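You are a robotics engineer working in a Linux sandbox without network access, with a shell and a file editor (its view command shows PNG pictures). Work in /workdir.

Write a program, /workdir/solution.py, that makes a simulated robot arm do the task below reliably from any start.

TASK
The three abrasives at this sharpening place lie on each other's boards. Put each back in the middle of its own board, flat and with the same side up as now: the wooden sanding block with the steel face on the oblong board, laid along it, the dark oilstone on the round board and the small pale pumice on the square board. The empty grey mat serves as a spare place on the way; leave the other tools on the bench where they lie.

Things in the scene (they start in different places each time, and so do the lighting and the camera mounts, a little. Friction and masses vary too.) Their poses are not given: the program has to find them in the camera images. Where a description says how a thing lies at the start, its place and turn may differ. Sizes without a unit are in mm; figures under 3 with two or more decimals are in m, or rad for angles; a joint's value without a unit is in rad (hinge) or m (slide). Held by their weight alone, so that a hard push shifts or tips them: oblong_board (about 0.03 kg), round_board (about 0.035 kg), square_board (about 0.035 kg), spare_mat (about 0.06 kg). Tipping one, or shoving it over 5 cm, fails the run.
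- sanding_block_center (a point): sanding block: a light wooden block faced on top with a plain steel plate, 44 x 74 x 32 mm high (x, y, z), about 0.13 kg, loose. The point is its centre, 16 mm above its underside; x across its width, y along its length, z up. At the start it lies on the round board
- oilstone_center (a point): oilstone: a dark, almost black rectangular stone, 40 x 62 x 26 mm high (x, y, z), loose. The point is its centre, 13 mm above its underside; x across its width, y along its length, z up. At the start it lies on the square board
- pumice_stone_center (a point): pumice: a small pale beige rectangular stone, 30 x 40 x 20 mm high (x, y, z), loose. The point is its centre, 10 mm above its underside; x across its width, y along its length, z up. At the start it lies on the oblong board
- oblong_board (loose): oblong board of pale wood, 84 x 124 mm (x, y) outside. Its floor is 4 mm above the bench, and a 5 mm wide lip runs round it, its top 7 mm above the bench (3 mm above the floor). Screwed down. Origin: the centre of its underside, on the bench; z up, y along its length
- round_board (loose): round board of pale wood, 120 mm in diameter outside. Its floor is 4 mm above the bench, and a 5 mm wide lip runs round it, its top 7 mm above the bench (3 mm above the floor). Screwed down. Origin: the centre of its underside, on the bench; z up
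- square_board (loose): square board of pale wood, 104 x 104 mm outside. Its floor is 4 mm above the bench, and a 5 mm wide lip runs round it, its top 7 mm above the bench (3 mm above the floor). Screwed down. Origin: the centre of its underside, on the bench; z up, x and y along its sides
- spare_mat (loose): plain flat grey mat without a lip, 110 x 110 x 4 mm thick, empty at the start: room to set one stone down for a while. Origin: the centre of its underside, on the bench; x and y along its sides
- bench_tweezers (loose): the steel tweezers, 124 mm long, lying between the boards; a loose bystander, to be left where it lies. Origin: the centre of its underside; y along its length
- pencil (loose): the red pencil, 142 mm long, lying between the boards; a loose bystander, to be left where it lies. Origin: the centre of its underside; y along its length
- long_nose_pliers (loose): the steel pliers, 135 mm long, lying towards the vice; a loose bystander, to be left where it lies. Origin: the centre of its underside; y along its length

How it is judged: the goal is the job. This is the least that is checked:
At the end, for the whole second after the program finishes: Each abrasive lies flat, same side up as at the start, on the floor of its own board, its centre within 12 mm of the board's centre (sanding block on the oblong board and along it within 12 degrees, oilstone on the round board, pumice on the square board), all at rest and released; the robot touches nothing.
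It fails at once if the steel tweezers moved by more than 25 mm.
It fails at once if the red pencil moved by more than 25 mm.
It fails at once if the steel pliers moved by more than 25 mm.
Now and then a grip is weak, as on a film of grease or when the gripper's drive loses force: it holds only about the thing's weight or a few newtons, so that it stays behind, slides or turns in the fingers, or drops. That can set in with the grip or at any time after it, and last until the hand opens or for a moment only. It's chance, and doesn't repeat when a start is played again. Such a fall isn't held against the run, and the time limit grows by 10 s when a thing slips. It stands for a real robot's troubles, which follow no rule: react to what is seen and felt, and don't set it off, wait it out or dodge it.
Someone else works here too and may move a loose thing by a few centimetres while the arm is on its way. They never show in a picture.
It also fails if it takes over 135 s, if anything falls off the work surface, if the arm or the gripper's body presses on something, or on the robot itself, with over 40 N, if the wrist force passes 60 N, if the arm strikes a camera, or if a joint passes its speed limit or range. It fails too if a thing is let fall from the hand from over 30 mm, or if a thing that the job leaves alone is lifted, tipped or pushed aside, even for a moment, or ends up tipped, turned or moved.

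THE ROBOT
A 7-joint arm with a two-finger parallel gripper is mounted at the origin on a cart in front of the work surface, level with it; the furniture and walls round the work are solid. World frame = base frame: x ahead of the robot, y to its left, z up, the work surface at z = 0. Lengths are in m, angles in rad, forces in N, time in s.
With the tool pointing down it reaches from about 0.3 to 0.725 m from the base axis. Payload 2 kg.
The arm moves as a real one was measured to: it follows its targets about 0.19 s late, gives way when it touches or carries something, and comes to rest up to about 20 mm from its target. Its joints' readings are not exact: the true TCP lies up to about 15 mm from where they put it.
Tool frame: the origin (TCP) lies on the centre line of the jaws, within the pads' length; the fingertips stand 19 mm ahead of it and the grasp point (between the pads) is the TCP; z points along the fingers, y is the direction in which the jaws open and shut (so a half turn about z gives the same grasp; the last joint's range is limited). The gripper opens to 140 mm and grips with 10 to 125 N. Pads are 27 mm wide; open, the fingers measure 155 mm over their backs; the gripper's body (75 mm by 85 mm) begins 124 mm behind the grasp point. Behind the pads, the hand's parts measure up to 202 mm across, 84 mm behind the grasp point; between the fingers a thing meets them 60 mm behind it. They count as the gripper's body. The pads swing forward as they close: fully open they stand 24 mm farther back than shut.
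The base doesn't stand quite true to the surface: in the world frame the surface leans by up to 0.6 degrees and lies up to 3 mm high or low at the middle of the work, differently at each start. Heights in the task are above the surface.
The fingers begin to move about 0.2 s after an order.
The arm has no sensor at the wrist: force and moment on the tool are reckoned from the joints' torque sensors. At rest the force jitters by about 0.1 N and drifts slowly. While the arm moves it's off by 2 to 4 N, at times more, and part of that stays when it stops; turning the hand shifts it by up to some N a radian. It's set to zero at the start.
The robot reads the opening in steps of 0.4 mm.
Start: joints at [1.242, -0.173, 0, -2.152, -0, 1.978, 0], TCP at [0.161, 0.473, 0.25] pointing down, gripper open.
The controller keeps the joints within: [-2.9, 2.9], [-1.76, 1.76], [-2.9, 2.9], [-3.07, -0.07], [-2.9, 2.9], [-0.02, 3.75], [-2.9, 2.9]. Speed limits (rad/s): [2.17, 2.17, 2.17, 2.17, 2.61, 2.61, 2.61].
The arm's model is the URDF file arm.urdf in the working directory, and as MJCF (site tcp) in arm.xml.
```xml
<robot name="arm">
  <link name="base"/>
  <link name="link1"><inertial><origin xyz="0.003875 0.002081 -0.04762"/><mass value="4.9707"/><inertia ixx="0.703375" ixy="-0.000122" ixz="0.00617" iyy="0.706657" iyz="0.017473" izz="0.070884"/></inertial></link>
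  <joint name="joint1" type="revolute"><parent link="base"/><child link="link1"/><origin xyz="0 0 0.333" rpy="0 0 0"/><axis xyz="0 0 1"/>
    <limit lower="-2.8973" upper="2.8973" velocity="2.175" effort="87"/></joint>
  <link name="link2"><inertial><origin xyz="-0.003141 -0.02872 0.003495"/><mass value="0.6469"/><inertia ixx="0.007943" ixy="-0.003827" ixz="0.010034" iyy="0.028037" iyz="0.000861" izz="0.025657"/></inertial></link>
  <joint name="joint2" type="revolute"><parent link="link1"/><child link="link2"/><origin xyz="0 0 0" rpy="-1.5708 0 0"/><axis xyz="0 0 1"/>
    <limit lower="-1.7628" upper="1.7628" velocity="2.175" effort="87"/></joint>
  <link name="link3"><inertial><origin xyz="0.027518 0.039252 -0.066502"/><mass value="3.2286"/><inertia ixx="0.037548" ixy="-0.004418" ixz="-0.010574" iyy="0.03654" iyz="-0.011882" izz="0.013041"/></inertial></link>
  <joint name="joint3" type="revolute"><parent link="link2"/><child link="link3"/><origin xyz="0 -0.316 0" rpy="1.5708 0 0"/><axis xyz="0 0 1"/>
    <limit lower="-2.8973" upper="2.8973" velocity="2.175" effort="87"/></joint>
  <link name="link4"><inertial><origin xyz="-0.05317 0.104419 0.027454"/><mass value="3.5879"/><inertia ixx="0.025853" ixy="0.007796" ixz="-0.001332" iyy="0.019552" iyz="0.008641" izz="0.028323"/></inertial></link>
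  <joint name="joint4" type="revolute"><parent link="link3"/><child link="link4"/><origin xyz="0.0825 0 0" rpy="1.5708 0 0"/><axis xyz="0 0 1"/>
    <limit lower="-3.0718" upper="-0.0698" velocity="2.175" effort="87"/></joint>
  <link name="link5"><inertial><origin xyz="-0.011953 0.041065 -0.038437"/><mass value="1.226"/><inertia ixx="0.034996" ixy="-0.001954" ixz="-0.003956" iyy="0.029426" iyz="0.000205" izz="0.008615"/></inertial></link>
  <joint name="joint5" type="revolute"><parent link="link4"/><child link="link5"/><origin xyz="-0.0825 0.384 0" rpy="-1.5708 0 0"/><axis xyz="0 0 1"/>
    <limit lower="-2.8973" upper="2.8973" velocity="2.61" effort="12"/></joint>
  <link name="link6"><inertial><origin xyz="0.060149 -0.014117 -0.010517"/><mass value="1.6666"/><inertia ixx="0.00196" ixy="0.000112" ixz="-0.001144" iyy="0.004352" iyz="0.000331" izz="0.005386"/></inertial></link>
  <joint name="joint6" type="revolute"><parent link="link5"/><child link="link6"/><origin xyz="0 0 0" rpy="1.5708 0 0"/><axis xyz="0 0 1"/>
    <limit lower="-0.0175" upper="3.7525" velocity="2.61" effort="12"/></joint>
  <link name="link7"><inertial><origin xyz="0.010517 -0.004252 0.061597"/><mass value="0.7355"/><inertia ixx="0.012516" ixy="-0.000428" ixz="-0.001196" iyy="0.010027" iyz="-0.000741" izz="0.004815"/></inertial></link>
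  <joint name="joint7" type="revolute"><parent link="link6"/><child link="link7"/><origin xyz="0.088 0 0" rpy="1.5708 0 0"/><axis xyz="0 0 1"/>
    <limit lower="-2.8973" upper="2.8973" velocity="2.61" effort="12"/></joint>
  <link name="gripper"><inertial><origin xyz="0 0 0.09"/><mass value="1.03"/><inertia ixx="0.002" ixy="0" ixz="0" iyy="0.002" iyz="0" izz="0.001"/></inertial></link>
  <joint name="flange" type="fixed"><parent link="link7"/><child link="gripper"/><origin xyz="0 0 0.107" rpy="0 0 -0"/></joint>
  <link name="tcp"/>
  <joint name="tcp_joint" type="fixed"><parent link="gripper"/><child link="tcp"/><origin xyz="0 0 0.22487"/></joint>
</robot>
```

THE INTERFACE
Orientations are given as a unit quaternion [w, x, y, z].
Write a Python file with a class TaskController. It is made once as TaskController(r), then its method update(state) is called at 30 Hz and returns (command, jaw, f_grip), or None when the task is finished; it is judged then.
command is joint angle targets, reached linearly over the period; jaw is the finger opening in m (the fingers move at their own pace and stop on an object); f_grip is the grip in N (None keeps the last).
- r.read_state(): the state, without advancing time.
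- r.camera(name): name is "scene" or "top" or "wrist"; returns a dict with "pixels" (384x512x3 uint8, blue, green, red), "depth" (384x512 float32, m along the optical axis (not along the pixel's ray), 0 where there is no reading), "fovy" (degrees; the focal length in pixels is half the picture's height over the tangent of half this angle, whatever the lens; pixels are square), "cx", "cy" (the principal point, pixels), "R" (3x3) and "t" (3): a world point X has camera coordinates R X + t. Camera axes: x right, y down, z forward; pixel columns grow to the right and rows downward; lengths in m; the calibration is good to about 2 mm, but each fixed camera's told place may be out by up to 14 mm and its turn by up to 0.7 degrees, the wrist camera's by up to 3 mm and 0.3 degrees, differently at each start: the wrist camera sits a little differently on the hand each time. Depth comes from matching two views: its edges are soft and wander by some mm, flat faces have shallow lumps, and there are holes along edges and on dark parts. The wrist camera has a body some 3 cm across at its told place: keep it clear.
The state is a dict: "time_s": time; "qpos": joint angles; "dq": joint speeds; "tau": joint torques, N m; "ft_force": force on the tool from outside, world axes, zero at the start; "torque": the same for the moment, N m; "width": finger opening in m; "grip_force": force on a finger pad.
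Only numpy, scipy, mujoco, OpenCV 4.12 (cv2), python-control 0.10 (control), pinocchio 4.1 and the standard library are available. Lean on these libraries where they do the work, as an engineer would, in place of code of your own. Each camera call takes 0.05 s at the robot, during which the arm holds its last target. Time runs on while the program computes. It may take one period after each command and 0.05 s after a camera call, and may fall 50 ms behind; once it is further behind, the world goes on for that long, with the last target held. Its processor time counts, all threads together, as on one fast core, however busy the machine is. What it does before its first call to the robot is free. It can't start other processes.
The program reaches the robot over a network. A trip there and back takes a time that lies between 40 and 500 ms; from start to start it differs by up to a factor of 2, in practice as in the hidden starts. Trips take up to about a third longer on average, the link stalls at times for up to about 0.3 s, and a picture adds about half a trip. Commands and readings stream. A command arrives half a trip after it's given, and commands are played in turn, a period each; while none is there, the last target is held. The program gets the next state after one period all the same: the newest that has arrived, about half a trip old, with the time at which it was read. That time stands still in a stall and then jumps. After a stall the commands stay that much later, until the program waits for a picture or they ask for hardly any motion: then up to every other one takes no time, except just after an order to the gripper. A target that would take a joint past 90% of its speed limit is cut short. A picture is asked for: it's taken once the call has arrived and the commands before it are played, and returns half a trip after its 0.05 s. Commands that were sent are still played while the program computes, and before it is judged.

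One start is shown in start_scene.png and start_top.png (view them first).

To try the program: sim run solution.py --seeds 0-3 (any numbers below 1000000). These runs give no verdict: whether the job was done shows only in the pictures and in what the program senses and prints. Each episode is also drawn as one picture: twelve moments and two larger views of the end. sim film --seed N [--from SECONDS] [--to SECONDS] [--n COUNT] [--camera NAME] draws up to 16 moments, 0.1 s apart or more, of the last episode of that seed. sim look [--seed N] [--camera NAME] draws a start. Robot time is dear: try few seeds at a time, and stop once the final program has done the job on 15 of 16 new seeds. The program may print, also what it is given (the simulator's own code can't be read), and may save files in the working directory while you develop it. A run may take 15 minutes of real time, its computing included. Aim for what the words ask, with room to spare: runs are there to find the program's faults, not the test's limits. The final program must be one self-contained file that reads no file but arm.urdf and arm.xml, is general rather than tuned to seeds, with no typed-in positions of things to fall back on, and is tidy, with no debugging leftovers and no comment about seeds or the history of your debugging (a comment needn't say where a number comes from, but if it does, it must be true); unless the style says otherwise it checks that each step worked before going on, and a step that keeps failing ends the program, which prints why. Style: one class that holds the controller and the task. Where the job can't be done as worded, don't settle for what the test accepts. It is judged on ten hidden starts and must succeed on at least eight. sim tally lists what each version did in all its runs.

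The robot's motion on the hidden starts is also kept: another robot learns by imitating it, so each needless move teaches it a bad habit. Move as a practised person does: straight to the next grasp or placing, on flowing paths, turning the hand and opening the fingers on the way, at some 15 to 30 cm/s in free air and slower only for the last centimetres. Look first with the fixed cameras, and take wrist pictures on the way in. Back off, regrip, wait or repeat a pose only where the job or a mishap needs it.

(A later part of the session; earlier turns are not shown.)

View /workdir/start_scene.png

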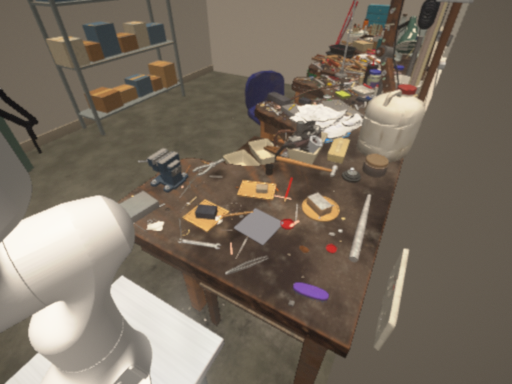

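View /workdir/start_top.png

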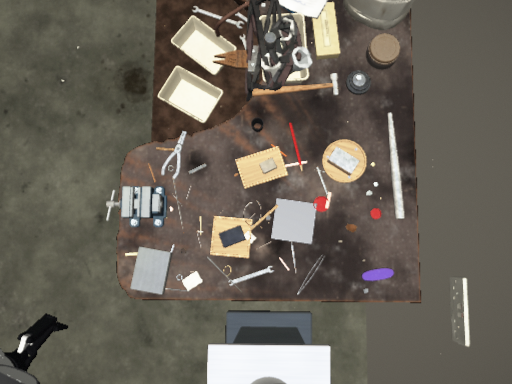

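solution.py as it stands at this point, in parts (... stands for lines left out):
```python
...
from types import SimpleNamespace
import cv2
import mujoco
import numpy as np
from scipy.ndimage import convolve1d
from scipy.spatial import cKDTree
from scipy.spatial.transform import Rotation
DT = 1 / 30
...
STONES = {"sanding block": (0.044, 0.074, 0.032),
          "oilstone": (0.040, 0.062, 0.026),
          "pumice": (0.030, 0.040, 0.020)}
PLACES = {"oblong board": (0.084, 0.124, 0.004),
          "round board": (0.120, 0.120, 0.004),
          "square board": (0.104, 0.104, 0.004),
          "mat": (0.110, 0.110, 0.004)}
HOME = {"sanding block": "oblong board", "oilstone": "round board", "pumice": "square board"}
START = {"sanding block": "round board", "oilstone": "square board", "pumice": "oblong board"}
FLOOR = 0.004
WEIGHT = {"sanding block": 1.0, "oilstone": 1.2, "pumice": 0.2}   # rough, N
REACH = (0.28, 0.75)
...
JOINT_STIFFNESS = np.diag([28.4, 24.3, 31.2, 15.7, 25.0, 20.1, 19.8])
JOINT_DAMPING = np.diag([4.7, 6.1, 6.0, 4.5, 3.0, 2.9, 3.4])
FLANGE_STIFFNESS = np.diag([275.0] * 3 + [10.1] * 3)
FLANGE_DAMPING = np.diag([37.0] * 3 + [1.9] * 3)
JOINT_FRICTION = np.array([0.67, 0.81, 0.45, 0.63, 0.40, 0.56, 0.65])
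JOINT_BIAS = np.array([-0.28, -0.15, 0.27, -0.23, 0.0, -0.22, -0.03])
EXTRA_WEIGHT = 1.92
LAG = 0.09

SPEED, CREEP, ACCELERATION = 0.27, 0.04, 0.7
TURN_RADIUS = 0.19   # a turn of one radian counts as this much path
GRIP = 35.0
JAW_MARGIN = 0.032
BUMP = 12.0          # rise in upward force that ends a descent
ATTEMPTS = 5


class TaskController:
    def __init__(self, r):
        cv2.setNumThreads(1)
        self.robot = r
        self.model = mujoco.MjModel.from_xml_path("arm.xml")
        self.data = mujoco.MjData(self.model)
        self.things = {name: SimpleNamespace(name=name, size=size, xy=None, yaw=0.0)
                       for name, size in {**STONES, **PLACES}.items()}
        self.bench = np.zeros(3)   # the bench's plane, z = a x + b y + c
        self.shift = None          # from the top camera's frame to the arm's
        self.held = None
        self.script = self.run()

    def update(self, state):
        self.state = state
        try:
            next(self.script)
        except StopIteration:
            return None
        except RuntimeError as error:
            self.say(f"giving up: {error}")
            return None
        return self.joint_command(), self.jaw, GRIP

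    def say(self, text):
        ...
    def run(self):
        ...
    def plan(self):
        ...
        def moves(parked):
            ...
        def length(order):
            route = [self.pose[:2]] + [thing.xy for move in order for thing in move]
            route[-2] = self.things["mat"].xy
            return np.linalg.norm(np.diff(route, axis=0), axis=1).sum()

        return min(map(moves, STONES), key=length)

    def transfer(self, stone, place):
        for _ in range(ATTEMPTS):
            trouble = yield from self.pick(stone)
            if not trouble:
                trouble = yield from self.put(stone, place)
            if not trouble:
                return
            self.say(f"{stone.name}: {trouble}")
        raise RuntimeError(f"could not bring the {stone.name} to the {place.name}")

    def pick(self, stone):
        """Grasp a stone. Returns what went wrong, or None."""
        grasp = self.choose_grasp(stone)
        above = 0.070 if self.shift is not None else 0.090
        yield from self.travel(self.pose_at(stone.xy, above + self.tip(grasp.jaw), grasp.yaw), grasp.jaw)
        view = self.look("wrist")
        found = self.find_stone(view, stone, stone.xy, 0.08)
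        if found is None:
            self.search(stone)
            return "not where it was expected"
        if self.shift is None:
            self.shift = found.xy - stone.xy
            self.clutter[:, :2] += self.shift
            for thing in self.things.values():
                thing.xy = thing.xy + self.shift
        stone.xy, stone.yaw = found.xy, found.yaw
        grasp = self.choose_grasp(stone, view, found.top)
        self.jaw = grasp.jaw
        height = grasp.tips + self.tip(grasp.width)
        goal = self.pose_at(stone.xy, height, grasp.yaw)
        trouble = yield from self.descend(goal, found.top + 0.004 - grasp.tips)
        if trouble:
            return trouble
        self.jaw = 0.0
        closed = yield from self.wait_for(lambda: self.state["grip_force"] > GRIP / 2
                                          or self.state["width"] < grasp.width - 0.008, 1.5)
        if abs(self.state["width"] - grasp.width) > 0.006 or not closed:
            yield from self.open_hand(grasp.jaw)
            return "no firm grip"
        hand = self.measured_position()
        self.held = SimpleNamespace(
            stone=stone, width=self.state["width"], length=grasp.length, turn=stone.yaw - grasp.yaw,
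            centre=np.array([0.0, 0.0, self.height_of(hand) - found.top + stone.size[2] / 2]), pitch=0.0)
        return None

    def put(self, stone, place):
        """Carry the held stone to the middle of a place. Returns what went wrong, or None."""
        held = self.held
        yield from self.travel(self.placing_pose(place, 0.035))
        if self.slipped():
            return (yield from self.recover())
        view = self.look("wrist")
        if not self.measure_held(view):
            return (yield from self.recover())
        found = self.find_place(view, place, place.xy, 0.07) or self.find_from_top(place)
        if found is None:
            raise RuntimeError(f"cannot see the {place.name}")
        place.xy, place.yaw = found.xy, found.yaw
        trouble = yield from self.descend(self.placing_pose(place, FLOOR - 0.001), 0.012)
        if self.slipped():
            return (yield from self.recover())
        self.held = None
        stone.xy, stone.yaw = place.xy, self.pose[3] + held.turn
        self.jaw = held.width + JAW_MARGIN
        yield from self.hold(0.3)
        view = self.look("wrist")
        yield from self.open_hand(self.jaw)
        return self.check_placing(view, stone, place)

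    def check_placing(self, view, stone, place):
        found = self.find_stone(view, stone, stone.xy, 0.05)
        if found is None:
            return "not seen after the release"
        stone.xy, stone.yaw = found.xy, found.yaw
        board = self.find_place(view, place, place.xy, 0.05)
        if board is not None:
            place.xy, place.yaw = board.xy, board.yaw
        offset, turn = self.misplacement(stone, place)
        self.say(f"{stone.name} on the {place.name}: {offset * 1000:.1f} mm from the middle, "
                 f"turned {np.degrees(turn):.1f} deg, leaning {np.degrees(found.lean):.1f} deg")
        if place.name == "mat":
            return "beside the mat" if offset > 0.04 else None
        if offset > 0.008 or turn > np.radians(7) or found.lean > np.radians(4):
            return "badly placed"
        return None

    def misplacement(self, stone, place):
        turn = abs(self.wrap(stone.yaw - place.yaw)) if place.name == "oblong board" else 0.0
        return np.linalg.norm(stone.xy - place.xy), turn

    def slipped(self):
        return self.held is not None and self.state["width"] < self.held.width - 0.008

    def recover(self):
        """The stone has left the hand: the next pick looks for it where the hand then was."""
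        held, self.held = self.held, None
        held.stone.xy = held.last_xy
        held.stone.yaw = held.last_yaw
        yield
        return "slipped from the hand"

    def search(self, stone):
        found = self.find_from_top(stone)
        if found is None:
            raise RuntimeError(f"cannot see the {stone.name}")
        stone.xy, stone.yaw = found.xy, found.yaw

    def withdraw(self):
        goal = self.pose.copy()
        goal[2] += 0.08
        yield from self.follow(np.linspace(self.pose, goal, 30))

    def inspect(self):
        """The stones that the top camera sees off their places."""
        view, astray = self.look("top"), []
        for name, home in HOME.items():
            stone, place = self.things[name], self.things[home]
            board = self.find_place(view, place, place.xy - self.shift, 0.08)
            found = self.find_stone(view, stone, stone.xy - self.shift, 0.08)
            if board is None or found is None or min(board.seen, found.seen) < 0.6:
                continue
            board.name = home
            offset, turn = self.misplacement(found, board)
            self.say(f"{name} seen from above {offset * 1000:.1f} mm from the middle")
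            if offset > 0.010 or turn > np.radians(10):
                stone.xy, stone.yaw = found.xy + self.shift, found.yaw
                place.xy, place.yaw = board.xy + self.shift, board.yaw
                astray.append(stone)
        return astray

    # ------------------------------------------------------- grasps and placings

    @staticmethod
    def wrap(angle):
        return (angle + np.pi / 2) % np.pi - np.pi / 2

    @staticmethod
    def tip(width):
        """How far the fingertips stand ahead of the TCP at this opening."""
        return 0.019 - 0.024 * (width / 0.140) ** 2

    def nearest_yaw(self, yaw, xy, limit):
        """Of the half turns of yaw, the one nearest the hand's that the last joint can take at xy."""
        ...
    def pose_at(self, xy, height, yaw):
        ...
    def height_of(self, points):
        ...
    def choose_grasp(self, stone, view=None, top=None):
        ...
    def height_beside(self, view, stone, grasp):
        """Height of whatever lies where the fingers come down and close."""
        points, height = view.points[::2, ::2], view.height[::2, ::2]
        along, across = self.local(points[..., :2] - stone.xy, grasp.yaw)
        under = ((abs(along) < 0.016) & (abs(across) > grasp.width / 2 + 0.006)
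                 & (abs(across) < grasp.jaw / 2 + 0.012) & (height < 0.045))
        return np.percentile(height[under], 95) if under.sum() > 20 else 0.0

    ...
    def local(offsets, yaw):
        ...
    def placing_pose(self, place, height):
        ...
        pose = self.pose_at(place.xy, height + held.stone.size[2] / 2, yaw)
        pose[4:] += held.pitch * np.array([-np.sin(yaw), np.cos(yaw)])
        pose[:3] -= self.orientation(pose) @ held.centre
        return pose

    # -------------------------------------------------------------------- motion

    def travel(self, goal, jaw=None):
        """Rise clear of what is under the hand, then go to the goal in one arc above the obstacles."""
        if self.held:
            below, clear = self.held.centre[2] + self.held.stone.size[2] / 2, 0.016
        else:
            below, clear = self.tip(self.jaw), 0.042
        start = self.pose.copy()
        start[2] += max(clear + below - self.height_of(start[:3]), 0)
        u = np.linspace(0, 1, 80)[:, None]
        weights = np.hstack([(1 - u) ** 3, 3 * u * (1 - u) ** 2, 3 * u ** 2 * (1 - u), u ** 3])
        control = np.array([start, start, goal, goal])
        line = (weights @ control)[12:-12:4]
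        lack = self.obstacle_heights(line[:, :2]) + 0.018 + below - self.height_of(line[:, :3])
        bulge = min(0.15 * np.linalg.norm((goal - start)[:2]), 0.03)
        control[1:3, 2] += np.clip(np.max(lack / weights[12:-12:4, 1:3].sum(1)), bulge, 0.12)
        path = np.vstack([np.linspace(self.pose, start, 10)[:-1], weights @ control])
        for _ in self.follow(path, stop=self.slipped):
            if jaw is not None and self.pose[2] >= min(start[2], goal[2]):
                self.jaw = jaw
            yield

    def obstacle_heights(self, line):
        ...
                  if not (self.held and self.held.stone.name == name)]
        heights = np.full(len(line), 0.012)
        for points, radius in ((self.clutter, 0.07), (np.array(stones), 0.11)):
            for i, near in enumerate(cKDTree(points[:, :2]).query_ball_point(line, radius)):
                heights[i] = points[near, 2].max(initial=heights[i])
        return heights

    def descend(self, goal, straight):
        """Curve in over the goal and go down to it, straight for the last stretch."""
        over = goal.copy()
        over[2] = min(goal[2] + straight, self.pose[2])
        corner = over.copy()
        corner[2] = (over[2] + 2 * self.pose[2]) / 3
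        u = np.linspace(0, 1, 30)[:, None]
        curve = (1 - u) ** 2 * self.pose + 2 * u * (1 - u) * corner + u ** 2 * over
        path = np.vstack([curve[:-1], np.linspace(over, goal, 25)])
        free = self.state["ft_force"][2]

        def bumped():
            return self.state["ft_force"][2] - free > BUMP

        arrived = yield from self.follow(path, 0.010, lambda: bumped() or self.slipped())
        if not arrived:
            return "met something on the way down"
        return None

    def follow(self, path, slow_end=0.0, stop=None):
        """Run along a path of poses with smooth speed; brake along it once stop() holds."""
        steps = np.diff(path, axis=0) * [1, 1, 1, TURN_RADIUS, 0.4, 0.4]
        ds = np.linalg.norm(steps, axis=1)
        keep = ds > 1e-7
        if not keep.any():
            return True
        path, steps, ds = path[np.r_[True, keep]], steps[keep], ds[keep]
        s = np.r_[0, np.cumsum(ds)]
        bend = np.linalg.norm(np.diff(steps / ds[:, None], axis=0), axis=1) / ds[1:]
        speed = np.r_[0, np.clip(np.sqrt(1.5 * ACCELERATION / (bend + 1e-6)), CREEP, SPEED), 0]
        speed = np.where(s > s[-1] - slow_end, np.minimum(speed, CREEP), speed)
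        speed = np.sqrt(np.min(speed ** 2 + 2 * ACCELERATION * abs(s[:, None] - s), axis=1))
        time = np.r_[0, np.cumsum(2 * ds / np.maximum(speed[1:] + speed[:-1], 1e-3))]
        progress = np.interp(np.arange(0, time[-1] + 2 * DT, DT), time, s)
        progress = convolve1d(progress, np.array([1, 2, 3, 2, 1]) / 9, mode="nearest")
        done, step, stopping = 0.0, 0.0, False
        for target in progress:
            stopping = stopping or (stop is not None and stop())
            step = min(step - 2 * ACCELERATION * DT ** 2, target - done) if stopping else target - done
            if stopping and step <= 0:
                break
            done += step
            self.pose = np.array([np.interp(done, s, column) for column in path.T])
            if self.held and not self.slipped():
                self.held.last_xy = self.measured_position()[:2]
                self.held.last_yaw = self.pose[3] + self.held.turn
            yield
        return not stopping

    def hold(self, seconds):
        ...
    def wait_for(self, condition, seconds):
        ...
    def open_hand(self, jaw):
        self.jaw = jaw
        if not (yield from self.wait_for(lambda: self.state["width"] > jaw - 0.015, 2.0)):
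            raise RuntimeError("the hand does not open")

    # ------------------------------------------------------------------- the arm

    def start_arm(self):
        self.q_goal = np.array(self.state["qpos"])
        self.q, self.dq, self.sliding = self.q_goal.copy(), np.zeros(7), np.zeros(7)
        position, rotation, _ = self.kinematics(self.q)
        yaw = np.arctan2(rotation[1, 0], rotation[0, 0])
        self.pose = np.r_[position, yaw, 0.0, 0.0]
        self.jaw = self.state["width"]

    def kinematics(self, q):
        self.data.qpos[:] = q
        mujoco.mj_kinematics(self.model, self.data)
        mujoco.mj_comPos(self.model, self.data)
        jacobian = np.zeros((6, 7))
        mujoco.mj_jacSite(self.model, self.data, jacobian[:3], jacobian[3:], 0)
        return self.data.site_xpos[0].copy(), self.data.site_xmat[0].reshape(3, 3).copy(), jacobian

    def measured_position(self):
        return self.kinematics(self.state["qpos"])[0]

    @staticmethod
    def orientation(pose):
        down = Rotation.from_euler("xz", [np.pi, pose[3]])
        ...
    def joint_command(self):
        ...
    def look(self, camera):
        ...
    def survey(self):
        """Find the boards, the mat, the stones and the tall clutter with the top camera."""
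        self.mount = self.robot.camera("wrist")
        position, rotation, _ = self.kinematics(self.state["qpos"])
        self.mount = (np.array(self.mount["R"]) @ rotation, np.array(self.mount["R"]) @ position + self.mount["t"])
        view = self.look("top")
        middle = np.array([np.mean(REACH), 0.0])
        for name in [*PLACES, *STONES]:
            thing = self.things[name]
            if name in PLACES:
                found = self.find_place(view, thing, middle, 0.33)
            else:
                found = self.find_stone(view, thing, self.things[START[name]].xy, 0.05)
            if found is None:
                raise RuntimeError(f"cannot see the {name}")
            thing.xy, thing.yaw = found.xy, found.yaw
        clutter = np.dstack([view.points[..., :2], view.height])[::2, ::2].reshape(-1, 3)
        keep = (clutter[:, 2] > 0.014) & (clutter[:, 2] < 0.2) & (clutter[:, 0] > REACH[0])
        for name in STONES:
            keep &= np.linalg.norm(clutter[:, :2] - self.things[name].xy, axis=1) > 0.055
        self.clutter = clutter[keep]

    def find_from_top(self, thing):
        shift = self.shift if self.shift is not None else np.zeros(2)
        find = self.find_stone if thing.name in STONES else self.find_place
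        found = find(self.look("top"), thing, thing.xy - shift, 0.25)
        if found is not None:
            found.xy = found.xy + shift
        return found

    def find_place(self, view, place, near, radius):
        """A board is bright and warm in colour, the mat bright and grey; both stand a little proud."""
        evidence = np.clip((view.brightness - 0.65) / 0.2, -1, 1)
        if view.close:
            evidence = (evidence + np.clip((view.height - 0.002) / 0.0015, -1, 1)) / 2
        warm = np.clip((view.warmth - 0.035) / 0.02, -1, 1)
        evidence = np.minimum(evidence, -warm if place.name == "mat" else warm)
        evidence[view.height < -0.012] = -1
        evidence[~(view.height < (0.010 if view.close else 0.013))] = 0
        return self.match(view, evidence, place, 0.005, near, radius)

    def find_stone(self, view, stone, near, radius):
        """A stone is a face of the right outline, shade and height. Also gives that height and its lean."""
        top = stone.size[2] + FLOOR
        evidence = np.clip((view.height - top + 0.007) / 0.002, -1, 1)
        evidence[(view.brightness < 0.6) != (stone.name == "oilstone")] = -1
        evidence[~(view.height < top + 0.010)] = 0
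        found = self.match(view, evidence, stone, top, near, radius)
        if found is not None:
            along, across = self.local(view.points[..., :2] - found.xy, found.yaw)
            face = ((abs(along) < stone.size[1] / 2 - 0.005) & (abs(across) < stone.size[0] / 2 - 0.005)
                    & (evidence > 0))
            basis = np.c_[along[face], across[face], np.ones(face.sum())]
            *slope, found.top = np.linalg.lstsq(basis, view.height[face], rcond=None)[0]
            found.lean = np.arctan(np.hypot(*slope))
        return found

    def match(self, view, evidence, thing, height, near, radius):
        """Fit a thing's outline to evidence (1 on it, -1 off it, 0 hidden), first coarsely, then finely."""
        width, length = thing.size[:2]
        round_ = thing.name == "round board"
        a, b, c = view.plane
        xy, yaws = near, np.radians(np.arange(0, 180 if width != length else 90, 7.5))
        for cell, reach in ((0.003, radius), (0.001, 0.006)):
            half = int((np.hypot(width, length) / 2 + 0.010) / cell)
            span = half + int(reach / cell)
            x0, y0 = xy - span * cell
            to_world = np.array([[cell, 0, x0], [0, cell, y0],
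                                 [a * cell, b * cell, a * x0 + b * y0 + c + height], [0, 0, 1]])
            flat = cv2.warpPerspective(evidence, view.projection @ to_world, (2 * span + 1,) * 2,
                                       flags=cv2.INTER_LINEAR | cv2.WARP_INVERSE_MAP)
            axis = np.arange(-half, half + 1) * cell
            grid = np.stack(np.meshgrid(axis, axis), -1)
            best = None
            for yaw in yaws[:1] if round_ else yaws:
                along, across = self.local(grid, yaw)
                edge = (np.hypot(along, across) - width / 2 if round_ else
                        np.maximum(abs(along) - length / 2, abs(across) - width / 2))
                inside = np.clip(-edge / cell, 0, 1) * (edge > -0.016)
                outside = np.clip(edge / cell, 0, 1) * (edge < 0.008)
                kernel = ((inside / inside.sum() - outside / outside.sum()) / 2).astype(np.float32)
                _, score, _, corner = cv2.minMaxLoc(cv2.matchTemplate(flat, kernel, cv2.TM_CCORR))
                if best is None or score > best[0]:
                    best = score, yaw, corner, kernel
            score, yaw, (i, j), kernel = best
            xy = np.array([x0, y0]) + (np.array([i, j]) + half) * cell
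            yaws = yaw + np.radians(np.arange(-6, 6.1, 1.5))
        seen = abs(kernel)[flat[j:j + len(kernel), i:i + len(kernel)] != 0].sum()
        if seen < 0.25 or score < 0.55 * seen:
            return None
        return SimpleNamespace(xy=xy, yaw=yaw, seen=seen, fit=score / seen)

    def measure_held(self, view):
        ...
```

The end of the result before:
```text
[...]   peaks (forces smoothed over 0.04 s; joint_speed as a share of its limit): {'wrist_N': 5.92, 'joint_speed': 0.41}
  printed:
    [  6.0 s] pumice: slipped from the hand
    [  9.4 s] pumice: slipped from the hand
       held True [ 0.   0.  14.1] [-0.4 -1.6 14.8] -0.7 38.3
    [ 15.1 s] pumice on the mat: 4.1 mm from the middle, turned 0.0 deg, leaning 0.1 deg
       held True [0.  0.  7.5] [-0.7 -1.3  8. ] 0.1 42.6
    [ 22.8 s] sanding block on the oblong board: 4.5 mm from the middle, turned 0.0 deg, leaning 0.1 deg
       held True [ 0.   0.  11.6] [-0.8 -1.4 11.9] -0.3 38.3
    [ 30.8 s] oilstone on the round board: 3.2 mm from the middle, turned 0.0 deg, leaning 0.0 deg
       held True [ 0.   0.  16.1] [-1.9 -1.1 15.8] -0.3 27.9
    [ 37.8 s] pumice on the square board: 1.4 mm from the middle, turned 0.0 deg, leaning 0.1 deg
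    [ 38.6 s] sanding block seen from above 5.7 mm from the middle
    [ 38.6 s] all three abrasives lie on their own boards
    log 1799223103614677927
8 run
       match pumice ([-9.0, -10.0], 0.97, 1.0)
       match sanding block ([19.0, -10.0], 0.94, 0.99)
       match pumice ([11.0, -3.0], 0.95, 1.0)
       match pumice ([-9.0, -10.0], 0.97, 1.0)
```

```bash
cd /workdir; cat > sl.py <<'E'
import pickle,glob,sys,numpy as np,matplotlib.pyplot as plt
from solution import *
c=TaskController(None); ev=[]
for fn in sorted(glob.glob('data/r_*'))[int(sys.argv[1]):]:
    log,pics=pickle.load(open(fn,'rb'))
    w=np.array([l[0]['width'] for l in log]);g=np.array([l[0]['grip_force'] for l in log]);j=np.array([l[2] for l in log])
    for k in np.where((j[1:]==0)&(j[:-1]>0))[0]:
        e=k+1+np.argmax(j[k+1:]>0); a=k+np.argmax(g[k:]>15)
        if g[a+2:e].min(initial=99)<25 or w[k:e].min()<.02:
            x=np.array([c.kinematics(l[0]['qpos'])[0] for l in log[k:e+10]]); ev.append((fn,w[k:e+10],g[k:e+10],x))
n=len(ev); fig,a=plt.subplots((n+2)//3,3,figsize=(18,3.2*((n+2)//3)));a=a.ravel()
for b,(fn,w,g,x) in zip(a,ev):
    b.plot(w*1e3,label='w');b.plot(g,label='g');b.plot((x[:,2]-x[15,2])*1e3,label='z');b.plot(np.linalg.norm(x[:,:2]-x[15,:2],axis=1)*1e3,label='xy');b.set_ylim(-2,80);b.set_title(fn);b.grid()
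a[0].legend();plt.tight_layout();plt.savefig('v.png',dpi=85)
E
python3 sl.py 0
```

View /workdir/v.png

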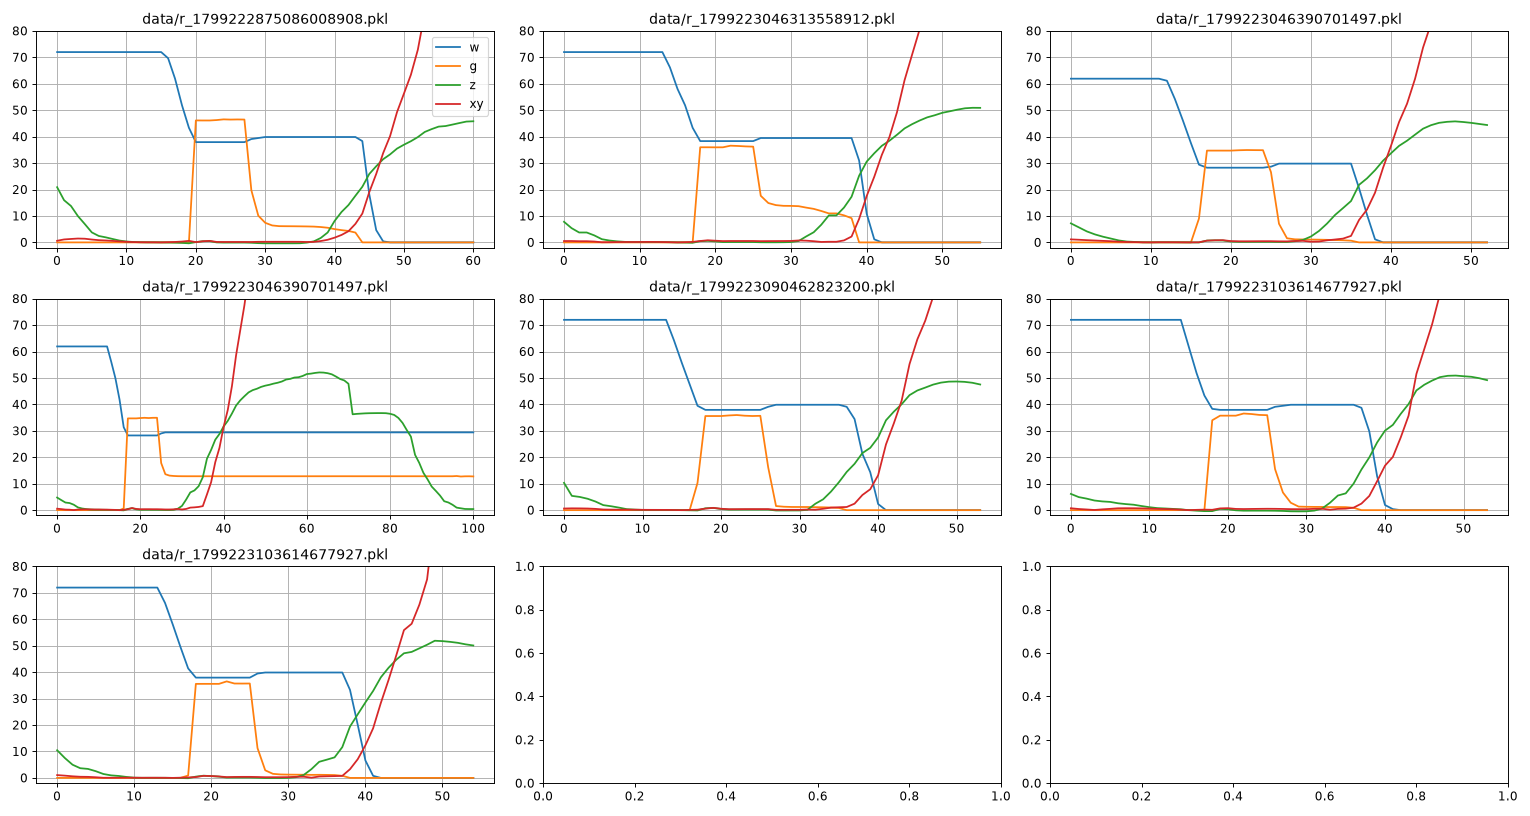

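```bash
cd /workdir; python3 - <<'E'
s=open('solution.py').read()
def rep(a,b):
    global s
    assert s.count(a)==1,a
    s=s.replace(a,b)
def between(a,b,new):
    global s
    i=s.index(a); j=s.index(b,i); s=s[:i]+new+s[j:]
rep('ATTEMPTS = 5','ATTEMPTS = 6')
rep('''        self.held = None
        self.script''','''        self.held = None           # the stone in the hand and how it sits there
        self.dropped = False
        self.script''')
rep('''        self.state = state
        try:''','''        self.state = state
        if self.held and not self.slipped():
            position, rotation, _ = self.kinematics(state["qpos"])
            self.held.stone.xy = position[:2]
            self.held.stone.yaw = np.arctan2(rotation[1, 0], rotation[0, 0]) + self.held.turn
        try:''')
between('    def transfer(','    def check_placing','''    def transfer(self, stone, place):
        for _ in range(ATTEMPTS):
            trouble = None if self.held else (yield from self.pick(stone))
            trouble = trouble or (yield from self.put(stone, place))
            if not trouble:
                return
            self.say(f"{stone.name}: {trouble}")
        raise RuntimeError(f"could not bring the {stone.name} to the {place.name}")

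    def pick(self, stone):
        """Grasp a stone. Returns what went wrong, or None."""
        grasp = self.choose_grasp(stone)
        tips = 0.085 if self.shift is None or self.dropped else 0.070
        yield from self.travel(self.pose_at(stone.xy, tips + self.tip(grasp.jaw), grasp.yaw), grasp.jaw)
        view = self.look("wrist")
        found = self.find_stone_anywhere(view, stone, stone.xy, 0.09)
        if found is None:
            yield from self.search(stone)
            return "not where it was expected"
        if self.shift is None:
            self.register(view, stone, found)
        stone.xy, stone.yaw = found.xy, found.yaw
        if found.seen < 0.7:
            return "partly hidden by a finger"

        grasp = self.choose_grasp(stone, view, found.top)
        self.jaw = grasp.jaw
        goal = self.pose_at(stone.xy, grasp.tips + self.tip(grasp.width), grasp.yaw)
        if not (yield from self.descend(goal, found.top + 0.006 - grasp.tips, SPEED)):
            return "the fingers met something on the way down"
        self.jaw = 0.0
        yield from self.wait_for(lambda: not self.weak() or self.state["width"] < grasp.width - 0.008, 1.5)
        if self.weak() or abs(self.state["width"] - grasp.width) > 0.006:
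            yield from self.open_hand(grasp.jaw)
            return "no firm grip"
        hand = self.height_of(self.kinematics(self.state["qpos"])[0])
        self.dropped = False
        self.held = SimpleNamespace(
            stone=stone, width=self.state["width"], length=grasp.length, turn=stone.yaw - grasp.yaw,
            centre=np.array([0.0, 0.0, hand - found.top + stone.size[2] / 2]), pitch=0.0)
        return None

    def put(self, stone, place):
        """Carry the held stone to the middle of a place. Returns what went wrong, or None."""
        held, origin = self.held, self.pose[:2].copy()
        above = self.placing_pose(place, 0.035)

        def in_doubt():
            return self.slipped() or (self.weak() and np.linalg.norm(self.pose[:2] - origin) < 0.06)

        # A grip that fades at lift-off may have left the stone behind: look before going farther.
        if not (yield from self.travel(above, stop=in_doubt)):
            if self.slipped() or not self.measure_held(self.look("wrist")):
                return self.lose_stone()
            if not (yield from self.travel(above, stop=self.slipped)):
                return self.lose_stone()
        view = self.look("wrist")
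        if not self.measure_held(view):
            return self.lose_stone()
        found = self.find_place(view, place, place.xy, 0.07)
        if found is None:
            if not self.find_from_afar(place):
                raise RuntimeError(f"cannot see the {place.name}")
            return f"the {place.name} is not where it was expected"
        place.xy, place.yaw = found.xy, found.yaw

        # Whether it ends at the floor's height or by touch, the descent leaves the stone supported.
        yield from self.descend(self.placing_pose(place, FLOOR - 0.001), 0.012, 0.11)
        if self.slipped():
            return self.lose_stone()
        self.held = None
        stone.xy, stone.yaw = place.xy, self.pose[3] + held.turn
        self.jaw = held.width + JAW_MARGIN
        yield from self.hold(0.3)
        view = self.look("wrist")
        yield from self.open_hand(self.jaw)
        return self.check_placing(view, stone, place)

''')
between('    def slipped(','    def withdraw','''    def slipped(self):
        return self.held is not None and self.state["width"] < self.held.width - 0.008

    def weak(self):
        return self.state["grip_force"] < GRIP / 2

    def lose_stone(self):
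        self.held, self.dropped = None, True
        return "slipped from the hand"

    def search(self, stone):
        """Look for a stone with the fixed cameras, then with the wrist camera from higher up."""
        if self.find_from_afar(stone):
            return
        yield from self.travel(self.pose_at(self.pose[:2], 0.2, self.pose[3]), 0.14)
        found = self.find_stone_anywhere(self.look("wrist"), stone, stone.xy, 0.2)
        if found is not None:
            stone.xy, stone.yaw = found.xy, found.yaw
        elif not self.find_from_afar(stone):
            raise RuntimeError(f"cannot see the {stone.name} lying flat with its top up")

''')
between('    def inspect(','    # ------------------------------------------------------- grasps','''    def inspect(self):
        """The stones that a fixed camera sees off their places; each was also checked at its release."""
        astray = []
        unseen = [name for name in STONES if np.linalg.norm(self.things[name].xy - self.pose[:2]) > 0.05]
        for camera, allowed in (("top", 0.012), ("scene", 0.020)):
            view = self.look(camera) if unseen else None
            for name in list(unseen):
                stone, place = self.things[name], self.things[HOME[name]]
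                board = self.find_place(view, place, place.xy - self.shift, 0.08)
                found = self.find_stone(view, stone, stone.xy - self.shift, 0.08)
                if board is None or found is None or min(board.seen, found.seen) < 0.7:
                    continue
                unseen.remove(name)
                offset, turn = self.misplacement(found, board)
                self.say(f"the {camera} camera sees the {name} {offset * 1000:.0f} mm from the middle")
                if offset > allowed or turn > np.radians(15):
                    stone.xy, stone.yaw = found.xy + self.shift, found.yaw
                    place.xy, place.yaw = board.xy + self.shift, board.yaw
                    astray.append(stone)
        return astray

''')
rep("return SimpleNamespace(xy=xy, yaw=yaw,","return SimpleNamespace(name=thing.name, xy=xy, yaw=yaw,")
rep("score < 0.55 * seen","score < 0.45 * seen")
rep("& (height < 0.045))","& (height < 0.06))")
rep("def travel(self, goal, jaw=None):","def travel(self, goal, jaw=None, stop=None):")
rep('''goal in one arc above the obstacles."""''','''goal in one arc above the obstacles.

        The fingers take the new opening on the way. False if stop() ended the move.
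        """''')
rep('''        for _ in self.follow(path, stop=self.slipped):
            if jaw is not None and self.pose[2] >= min(start[2], goal[2]):
                self.jaw = jaw
            yield
''','''        for _ in self.follow(path, stop=stop):
            if jaw is not None and self.pose[2] >= min(start[2], goal[2]) - 0.001:
                self.jaw = jaw
            yield
        return np.linalg.norm(self.pose[:3] - goal[:3]) < 0.005
''')
rep("def descend(self, goal, straight):","def descend(self, goal, straight, top_speed):")
rep('straight for the last stretch."""','straight for the last stretch. False if stopped short."""')
between('        def bumped():','        """Run along','''        def stop():
            return self.state["ft_force"][2] - free > BUMP or self.slipped()

        return (yield from self.follow(path, top_speed, 0.010, stop))

    def follow(self, path, top_speed=SPEED, slow_end=0.0, stop=None):
''')
rep("CREEP, SPEED), 0]","CREEP, top_speed), 0]")
between("            if self.held and not self.slipped():\n                self.held.last_xy","            yield\n        return not stopping","")
between("    def measured_position","    @staticmethod\n    def orientation","")
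between('        self.mount = self.robot','        view = self.look("top")','')
rep('''        self.jaw = self.state["width"]
''','''        self.jaw = self.state["width"]
        shot = self.robot.camera("wrist")
        self.mount = np.array(shot["R"]) @ rotation, np.array(shot["R"]) @ position + shot["t"]
''')
rep("    def start_arm(self):\n",'    def start_arm(self):\n        """Start from the pose at rest, which also tells where the wrist camera sits on the hand."""\n')
between('    def find_from_top','    def find_place','''    def register(self, view, stone, found):
        """Bring the survey into the arm's frame, by the stone or its board, whichever was moved less."""
        board = self.things[START[stone.name]]
        pairs = ((found, stone), (self.find_place(view, board, board.xy, 0.07), board))
        self.shift = min((new.xy - old.xy for new, old in pairs if new is not None), key=np.linalg.norm)
        self.clutter[:, :2] += self.shift
        for thing in self.things.values():
            thing.xy = thing.xy + self.shift

    def find_from_afar(self, thing):
        """Update a thing's pose from the first fixed camera that sees it well."""
        shift = np.zeros(2) if self.shift is None else self.shift
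        find = self.find_stone if thing.name in STONES else self.find_place
        for camera in ("top", "scene"):
            found = find(self.look(camera), thing, thing.xy - shift, 0.2)
            if found is not None and found.seen > 0.6 and found.fit > 0.65:
                thing.xy, thing.yaw = found.xy + shift, found.yaw
                return True
        return False

''')
rep('''    def find_stone(self, view, stone, near, radius):''','''    def find_stone_anywhere(self, view, stone, near, radius):
        """A sure match for a stone in a wrist picture, also if it has come to lie on something higher."""
        for rest in (FLOOR, 0.016, 0.028, 0.038):
            found = self.find_stone(view, stone, near, radius, rest)
            if found is not None and found.fit > 0.78:
                return found
        return None

    def find_stone(self, view, stone, near, radius, rest=FLOOR):''')
rep("        top = stone.size[2] + FLOOR\n","        top = stone.size[2] + rest\n")
rep('''            basis = np.c_[along[face]''','''            if face.sum() < 10:
                return None
            basis = np.c_[along[face]''')
open('solution.py','w').write(s)
E
cat > inj.py <<'E'

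_W = TaskController
class TaskController(_W):
    """dev only: opens the hand in mid-carry, and falsifies beliefs as if things had been moved"""
    def __init__(s,r):
        super().__init__(r); s._rng=np.random.default_rng(); s._n=0; s._at=None; s._drops=0; s._done=set()
    def _off(s,t):
        if t.name in s._done: return
        s._done.add(t.name); a=s._rng.uniform(0,6.3); d=.04*np.array([np.cos(a),np.sin(a)]); t.xy=t.xy+d; t.yaw+=s._rng.uniform(-.3,.3); print('   MOVED',t.name,np.round(d*1e3))
    def pick(s,stone):
        if MOVE: s._off(stone)
        r=yield from super().pick(stone)
        s._n=0; s._at=s._rng.integers(18,42) if s._drops<DROPS and not r and s._rng.random()<.6 else None
        return r
    def put(s,stone,place):
        if MOVE: s._off(place)
        return (yield from super().put(stone,place))
    def update(s,st):
        o=super().update(st); s._n+=1
        if o and s._at and s._at-6<=s._n<s._at and s.held:
            if s._n==s._at-6: s._drops+=1; print('   DROP',s.held.stone.name,round(st['time_s'],1))
            return o[0],s.held.width+.012,o[2]
        return o
E
(cat solution.py wrap.py inj.py; echo "MOVE=1;DROPS=0") > dev.py; sim run dev.py --seeds 10-12 > o.txt; grep -v "drawn" o.txt
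(cat solution.py wrap.py inj.py; echo "MOVE=0;DROPS=4") > dev.py; sim run dev.py --seeds 13-16 > o2.txt; grep -v "held\|match.*\(board\|mat \)" o2.txt
```

```text
seed 10: ran (35.29 s, 0.19 s of it while the program computed)
  peaks (forces smoothed over 0.04 s; joint_speed as a share of its limit): {'wrist_N': 7.82, 'joint_speed': 0.57}
  printed:
       MOVED pumice [34. 21.]
       match pumice ([-24.0, -25.0], 0.95, 0.95)
       match oblong board ([10.0, -6.0], 0.95, 0.91)
       MOVED mat [ 37. -14.]
       held True [ 0.   0.  14.4] [ 1.   1.5 14.8] -0.5 28.3
       match mat ([-35.0, 12.0], 0.91, 0.6)
       match pumice ([-2.0, 2.0], 0.96, 1.0)
       match mat ([-2.0, 2.0], 0.92, 0.75)
    [  8.6 s] pumice on the mat: 0.0 mm from the middle, turned 0.0 deg, leaning 0.4 deg
       MOVED sanding block [-19.  35.]
       match sanding block ([21.0, -39.0], 0.93, 1.0)
       MOVED oblong board [39. -8.]
       held True [0.  0.  5.8] [1.  2.  7.1] 0.5 42.6
       match oblong board ([-39.0, 8.0], 0.95, 0.53)
       match sanding block ([-1.0, 2.0], 0.96, 0.98)
       match oblong board ([-1.0, 2.0], 0.94, 0.72)
    [ 16.7 s] sanding block on the oblong board: 0.0 mm from the middle, turned 3.0 deg, leaning 0.2 deg
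       MOVED oilstone [37. 14.]
       match oilstone ([-38.0, -20.0], 0.97, 0.96)
       MOVED round board [ 27. -29.]
       held True [ 0.   0.  12.1] [ 0.5  2.1 12.7] 0.0 38.3
       match round board ([-27.0, 24.0], 0.93, 0.57)
       match oilstone ([-3.0, 4.0], 0.97, 1.0)
       match round board ([0.0, 2.0], 0.94, 0.77)
    [ 23.9 s] oilstone on the round board: 3.6 mm from the middle, turned 0.0 deg, leaning 0.1 deg
       match pumice ([0.0, -2.0], 0.97, 1.0)
       MOVED square board [-16. -37.]
       held True [ 0.   0.  13.4] [-1.8  2.  13.9] -0.7 38.3
       match square board ([17.0, 28.0], 0.91, 0.63)
       match pumice ([2.0, 2.0], 0.97, 1.0)
       match square board ([1.0, 2.0], 0.92, 0.78)
    [ 32.7 s] pumice on the square board: 1.0 mm from the middle, turned 0.0 deg, leaning 0.1 deg
    [ 33.4 s] the top camera sees the sanding block 2 mm from the middle
    [ 33.4 s] the top camera sees the oilstone 5 mm from the middle
    [ 33.4 s] all three abrasives lie on their own boards
    log 1799223309065383291
seed 11: ran (33.73 s, 0.2 s of it while the program computed)
  peaks (forces smoothed over 0.04 s; joint_speed as a share of its limit): {'wrist_N': 6.01, 'joint_speed': 0.53}
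  printed:
       MOVED oilstone [16. 37.]
       match oilstone ([11.0, -41.0], 0.97, 0.76)
       match square board ([26.0, -5.0], 0.95, 0.83)
       MOVED mat [-31.  25.]
       held True [ 0.   0.  12.4] [-1.2 -1.2 13.1] -0.1 38.3
       match mat ([30.0, -19.0], 0.81, 0.51)
       match oilstone ([2.0, 0.0], 0.98, 1.0)
       match mat ([0.0, -2.0], 0.83, 0.7)
    [  8.8 s] oilstone on the mat: 2.8 mm from the middle, turned 0.0 deg, leaning 0.1 deg
       MOVED pumice [ 17. -36.]
       match pumice ([-21.0, 33.0], 0.95, 1.0)
       MOVED square board [39.  9.]
       held True [ 0.   0.  14.6] [ 1.1 -1.7 14.3] -1.1 38.3
       match square board ([-39.0, -8.0], 0.97, 0.81)
       match pumice ([-2.0, 1.0], 0.94, 1.0)
       match square board ([0.0, 2.0], 0.95, 0.73)
    [ 15.7 s] pumice on the square board: 2.2 mm from the middle, turned 0.0 deg, leaning 0.1 deg
       MOVED sanding block [  1. -40.]
       match sanding block ([-8.0, 41.0], 0.93, 0.99)
       MOVED oblong board [ 21. -34.]
       held True [0.  0.  9.1] [-2.  -0.7  8.6] 0.0 42.6
       match oblong board ([-29.0, 34.0], 0.95, 0.46)
       match sanding block ([-3.0, 4.0], 0.95, 0.99)
       match oblong board ([1.0, 3.0], 0.94, 0.69)
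    [ 24.0 s] sanding block on the oblong board: 4.1 mm from the middle, turned 1.5 deg, leaning 0.0 deg
       match oilstone ([1.0, -2.0], 0.97, 1.0)
       MOVED round board [ 34. -20.]
       held True [ 0.   0.  11.6] [-1.2 -0.9 11.8] 0.1 38.3
       match round board ([-37.0, 21.0], 0.95, 0.8)
       match oilstone ([-1.0, 1.0], 0.97, 1.0)
       match round board ([0.0, 2.0], 0.94, 0.78)
    [ 31.2 s] oilstone on the round board: 1.4 mm from the middle, turned 0.0 deg, leaning 0.0 deg
    [ 32.0 s] the top camera sees the sanding block 7 mm from the middle
    [ 32.0 s] the top camera sees the pumice 2 mm from the middle
    [ 32.0 s] all three abrasives lie on their own boards
    log 1799223309115550788
seed 12: ran (32.87 s, 0.12 s of it while the program computed)
  peaks (forces smoothed over 0.04 s; joint_speed as a share of its limit): {'wrist_N': 7.15, 'joint_speed': 0.42}
  printed:
       MOVED sanding block [-40.  -4.]
       match sanding block ([48.0, -10.0], 0.93, 0.96)
       match round board ([7.0, -13.0], 0.89, 0.93)
       MOVED mat [-37.  14.]
       held True [0.  0.  6.4] [1.  0.5 7.5] -0.0 42.6
       match mat ([36.0, -17.0], 0.85, 0.65)
       match sanding block ([2.0, 1.0], 0.94, 0.98)
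       match mat ([1.0, 1.0], 0.91, 0.63)
    [  8.8 s] sanding block on the mat: 1.0 mm from the middle, turned 0.0 deg, leaning 0.1 deg
       MOVED oilstone [-34. -21.]
       match oilstone ([31.0, 13.0], 0.96, 0.86)
       MOVED round board [40.  5.]
       held True [ 0.  0. 12.] [ 0.3  0.3 11.8] 0.3 38.3
       match round board ([-40.0, -5.0], 0.92, 0.65)
       match oilstone ([-2.0, 1.0], 0.97, 1.0)
       match round board ([-1.0, 2.0], 0.91, 0.76)
    [ 15.9 s] oilstone on the round board: 1.4 mm from the middle, turned 0.0 deg, leaning 0.1 deg
       MOVED pumice [-24.  32.]
       match pumice ([22.0, -33.0], 0.97, 1.0)
       MOVED square board [-39. -10.]
       held True [ 0.   0.  13.4] [-3.   0.5 15. ] -0.3 37.9
       match square board ([37.0, 7.0], 0.96, 0.61)
       match pumice ([4.0, 4.0], 0.96, 1.0)
       match square board ([0.0, 1.0], 0.96, 0.83)
    [ 22.8 s] pumice on the square board: 5.0 mm from the middle, turned 0.0 deg, leaning 0.3 deg
       match sanding block ([0.0, -1.0], 0.94, 1.0)
       MOVED oblong board [40. -4.]
       held True [0. 0. 8.] [-0.8  0.3  8.5] 0.3 42.6
       match oblong board ([-41.0, 1.0], 0.97, 0.59)
       match sanding block ([-3.0, 2.0], 0.96, 0.98)
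       match oblong board ([0.0, 3.0], 0.96, 0.7)
    [ 30.0 s] sanding block on the oblong board: 3.2 mm from the middle, turned 0.0 deg, leaning 0.1 deg
    [ 30.8 s] the top camera sees the pumice 5 mm from the middle
    [ 30.8 s] the scene camera sees the oilstone 10 mm from the middle
    [ 30.8 s] all three abrasives lie on their own boards
    log 1799223309063188221
3 run
seed 13: ran (50.03 s, 0.21 s of it while the program computed)
  peaks (forces smoothed over 0.04 s; joint_speed as a share of its limit): {'wrist_N': 7.41, 'joint_speed': 0.5}
  printed:
       match pumice ([-12.0, -15.0], 0.96, 1.0)
       DROP pumice 5.4
    [  6.1 s] pumice: slipped from the hand
       match pumice ([11.0, -12.0], 0.97, 1.0)
       match pumice ([1.0, -1.0], 0.97, 1.0)
    [ 11.1 s] pumice on the mat: 2.2 mm from the middle, turned 0.0 deg, leaning 0.2 deg
       match sanding block ([-2.0, -6.0], 0.95, 1.0)
       DROP sanding block 15.5
    [ 16.4 s] sanding block: slipped from the hand
       match sanding block ([23.0, -29.0], 0.93, 0.97)
       match sanding block ([0.0, 3.0], 0.96, 0.98)
    [ 22.6 s] sanding block on the oblong board: 2.2 mm from the middle, turned 1.5 deg, leaning 0.1 deg
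       match oilstone ([2.0, -3.0], 0.98, 1.0)
       DROP oilstone 27.2
    [ 28.3 s] oilstone: slipped from the hand
       match oilstone ([11.0, 29.0], 0.96, 1.0)
    [ 31.6 s] oilstone: slipped from the hand
       match oilstone ([-2.0, -1.0], 0.96, 1.0)
       DROP oilstone 34.7
    [ 35.8 s] oilstone: slipped from the hand
       match oilstone ([-3.0, 1.0], 0.97, 1.0)
       match oilstone ([0.0, 2.0], 0.97, 0.99)
    [ 40.9 s] oilstone on the round board: 1.0 mm from the middle, turned 0.0 deg, leaning 0.2 deg
       match pumice ([0.0, -2.0], 0.97, 1.0)
       match pumice ([0.0, 1.0], 0.98, 1.0)
    [ 47.3 s] pumice on the square board: 1.0 mm from the middle, turned 0.0 deg, leaning 0.1 deg
    [ 48.0 s] the top camera sees the oilstone 3 mm from the middle
    [ 48.0 s] the scene camera sees the sanding block 3 mm from the middle
    [ 48.0 s] all three abrasives lie on their own boards
    log 1799223368800813480
seed 14: ran (50.73 s, 0.17 s of it while the program computed)
  peaks (forces smoothed over 0.04 s; joint_speed as a share of its limit): {'wrist_N': 8.43, 'joint_speed': 0.5}
  printed:
       match oilstone ([10.0, -13.0], 0.96, 0.94)
       match oilstone ([3.0, 1.0], 0.98, 1.0)
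    [  8.4 s] oilstone on the mat: 4.0 mm from the middle, turned 0.0 deg, leaning 0.0 deg
       match pumice ([-5.0, -6.0], 0.97, 1.0)
       match pumice ([2.0, 0.0], 0.98, 1.0)
    [ 15.9 s] pumice on the square board: 2.8 mm from the middle, turned 0.0 deg, leaning 0.1 deg
       match sanding block ([0.0, -7.0], 0.96, 1.0)
       DROP sanding block 20.5
    [ 21.6 s] sanding block: slipped from the hand
       match sanding block ([0.0, 15.0], 0.88, 1.0)
       DROP sanding block 25.3
    [ 26.2 s] sanding block: slipped from the hand
       match sanding block ([9.0, 3.0], 0.96, 1.0)
       DROP sanding block 29.9
    [ 30.9 s] sanding block: slipped from the hand
       match sanding block ([-17.0, -39.0], 0.95, 0.74)
       match sanding block ([2.0, -0.0], 0.97, 0.99)
    [ 36.4 s] sanding block on the oblong board: 0.0 mm from the middle, turned 1.5 deg, leaning 0.0 deg
       match oilstone ([1.0, -2.0], 0.98, 1.0)
    [ 42.0 s] oilstone: slipped from the hand
       match oilstone ([0.0, 1.0], 0.96, 1.0)
       match oilstone ([0.0, 0.0], 0.98, 0.99)
    [ 47.8 s] oilstone on the round board: 1.0 mm from the middle, turned 0.0 deg, leaning 0.1 deg
    [ 48.6 s] the top camera sees the sanding block 1 mm from the middle
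    [ 48.6 s] the scene camera sees the pumice 8 mm from the middle
    [ 48.6 s] all three abrasives lie on their own boards
    log 1799223368184533207
seed 15: ran (53.53 s, 0.17 s of it while the program computed)
  peaks (forces smoothed over 0.04 s; joint_speed as a share of its limit): {'wrist_N': 11.19, 'joint_speed': 0.59}
  printed:
       match oilstone ([10.0, -9.0], 0.98, 1.0)
       DROP oilstone 6.1
    [  7.0 s] oilstone: slipped from the hand
       match oilstone ([8.0, -21.0], 0.97, 1.0)
       match oilstone ([0.0, 2.0], 0.97, 1.0)
    [ 13.6 s] oilstone on the mat: 1.4 mm from the middle, turned 0.0 deg, leaning 0.0 deg
       match pumice ([-4.0, -6.0], 0.98, 1.0)
    [ 17.6 s] pumice: slipped from the hand
       match pumice ([3.0, -1.0], 0.97, 1.0)
       match pumice ([0.0, 3.0], 0.98, 1.0)
    [ 23.4 s] pumice on the square board: 1.4 mm from the middle, turned 0.0 deg, leaning 0.2 deg
       match sanding block ([0.0, 3.0], 0.96, 1.0)
       DROP sanding block 27.5
    [ 28.3 s] sanding block: slipped from the hand
       match sanding block ([-17.0, 21.0], 0.94, 1.0)
       match sanding block ([2.0, 0.0], 0.97, 0.99)
    [ 34.1 s] sanding block on the oblong board: 2.8 mm from the middle, turned 0.0 deg, leaning 0.1 deg
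       match oilstone ([0.0, -2.0], 0.97, 1.0)
       DROP oilstone 38.0
    [ 39.0 s] oilstone: slipped from the hand
       match oilstone ([33.0, -20.0], 0.97, 0.98)
       DROP oilstone 43.7
    [ 44.6 s] oilstone: slipped from the hand
       match oilstone ([7.0, -10.0], 0.95, 1.0)
       match oilstone ([0.0, 1.0], 0.97, 1.0)
    [ 51.0 s] oilstone on the round board: 1.4 mm from the middle, turned 0.0 deg, leaning 0.0 deg
    [ 51.8 s] the top camera sees the sanding block 3 mm from the middle
    [ 51.8 s] the top camera sees the pumice 1 mm from the middle
    [ 51.8 s] all three abrasives lie on their own boards
    log 1799223368202558346
seed 16: ran (39.25 s, 0.23 s of it while the program computed)
  peaks (forces smoothed over 0.04 s; joint_speed as a share of its limit): {'wrist_N': 29.53, 'joint_speed': 0.57}
  printed:
       match oilstone ([16.0, 7.0], 0.95, 0.98)
       DROP oilstone 5.7
    [  6.9 s] oilstone: slipped from the hand
       match oilstone ([-1.0, 18.0], 0.96, 1.0)
       DROP oilstone 10.4
    [ 11.2 s] oilstone: slipped from the hand
       match oilstone ([-1.0, -3.0], 0.97, 1.0)
       DROP oilstone 14.5
       match oilstone ([0.0, 12.0], 0.95, 0.63)
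    [ 16.4 s] oilstone on the mat: 18.0 mm from the middle, turned 0.0 deg, leaning 2.9 deg
       match pumice ([1.0, 0.0], 0.98, 1.0)
       match pumice ([-1.0, 3.0], 0.98, 1.0)
    [ 22.9 s] pumice on the square board: 1.4 mm from the middle, turned 0.0 deg, leaning 0.2 deg
       match sanding block ([1.0, -3.0], 0.95, 1.0)
       match sanding block ([-1.0, 2.0], 0.96, 0.99)
    [ 29.9 s] sanding block on the oblong board: 0.0 mm from the middle, turned 1.5 deg, leaning 0.1 deg
       match oilstone ([-21.0, 5.0], 0.97, 0.99)
       match oilstone ([0.0, 1.0], 0.97, 1.0)
    [ 36.5 s] oilstone on the round board: 0.0 mm from the middle, turned 0.0 deg, leaning 0.1 deg
    [ 37.3 s] the top camera sees the sanding block 1 mm from the middle
    [ 37.3 s] the top camera sees the pumice 1 mm from the middle
    [ 37.3 s] all three abrasives lie on their own boards
    log 1799223368184637797
seed 13 drawn, picture: /workdir/pics/film_37_13.png
seed 14 drawn, picture: /workdir/pics/film_37_14.png
seed 15 drawn, picture: /workdir/pics/film_37_15.png
seed 16 drawn, picture: /workdir/pics/film_37_16.png
4 run
```

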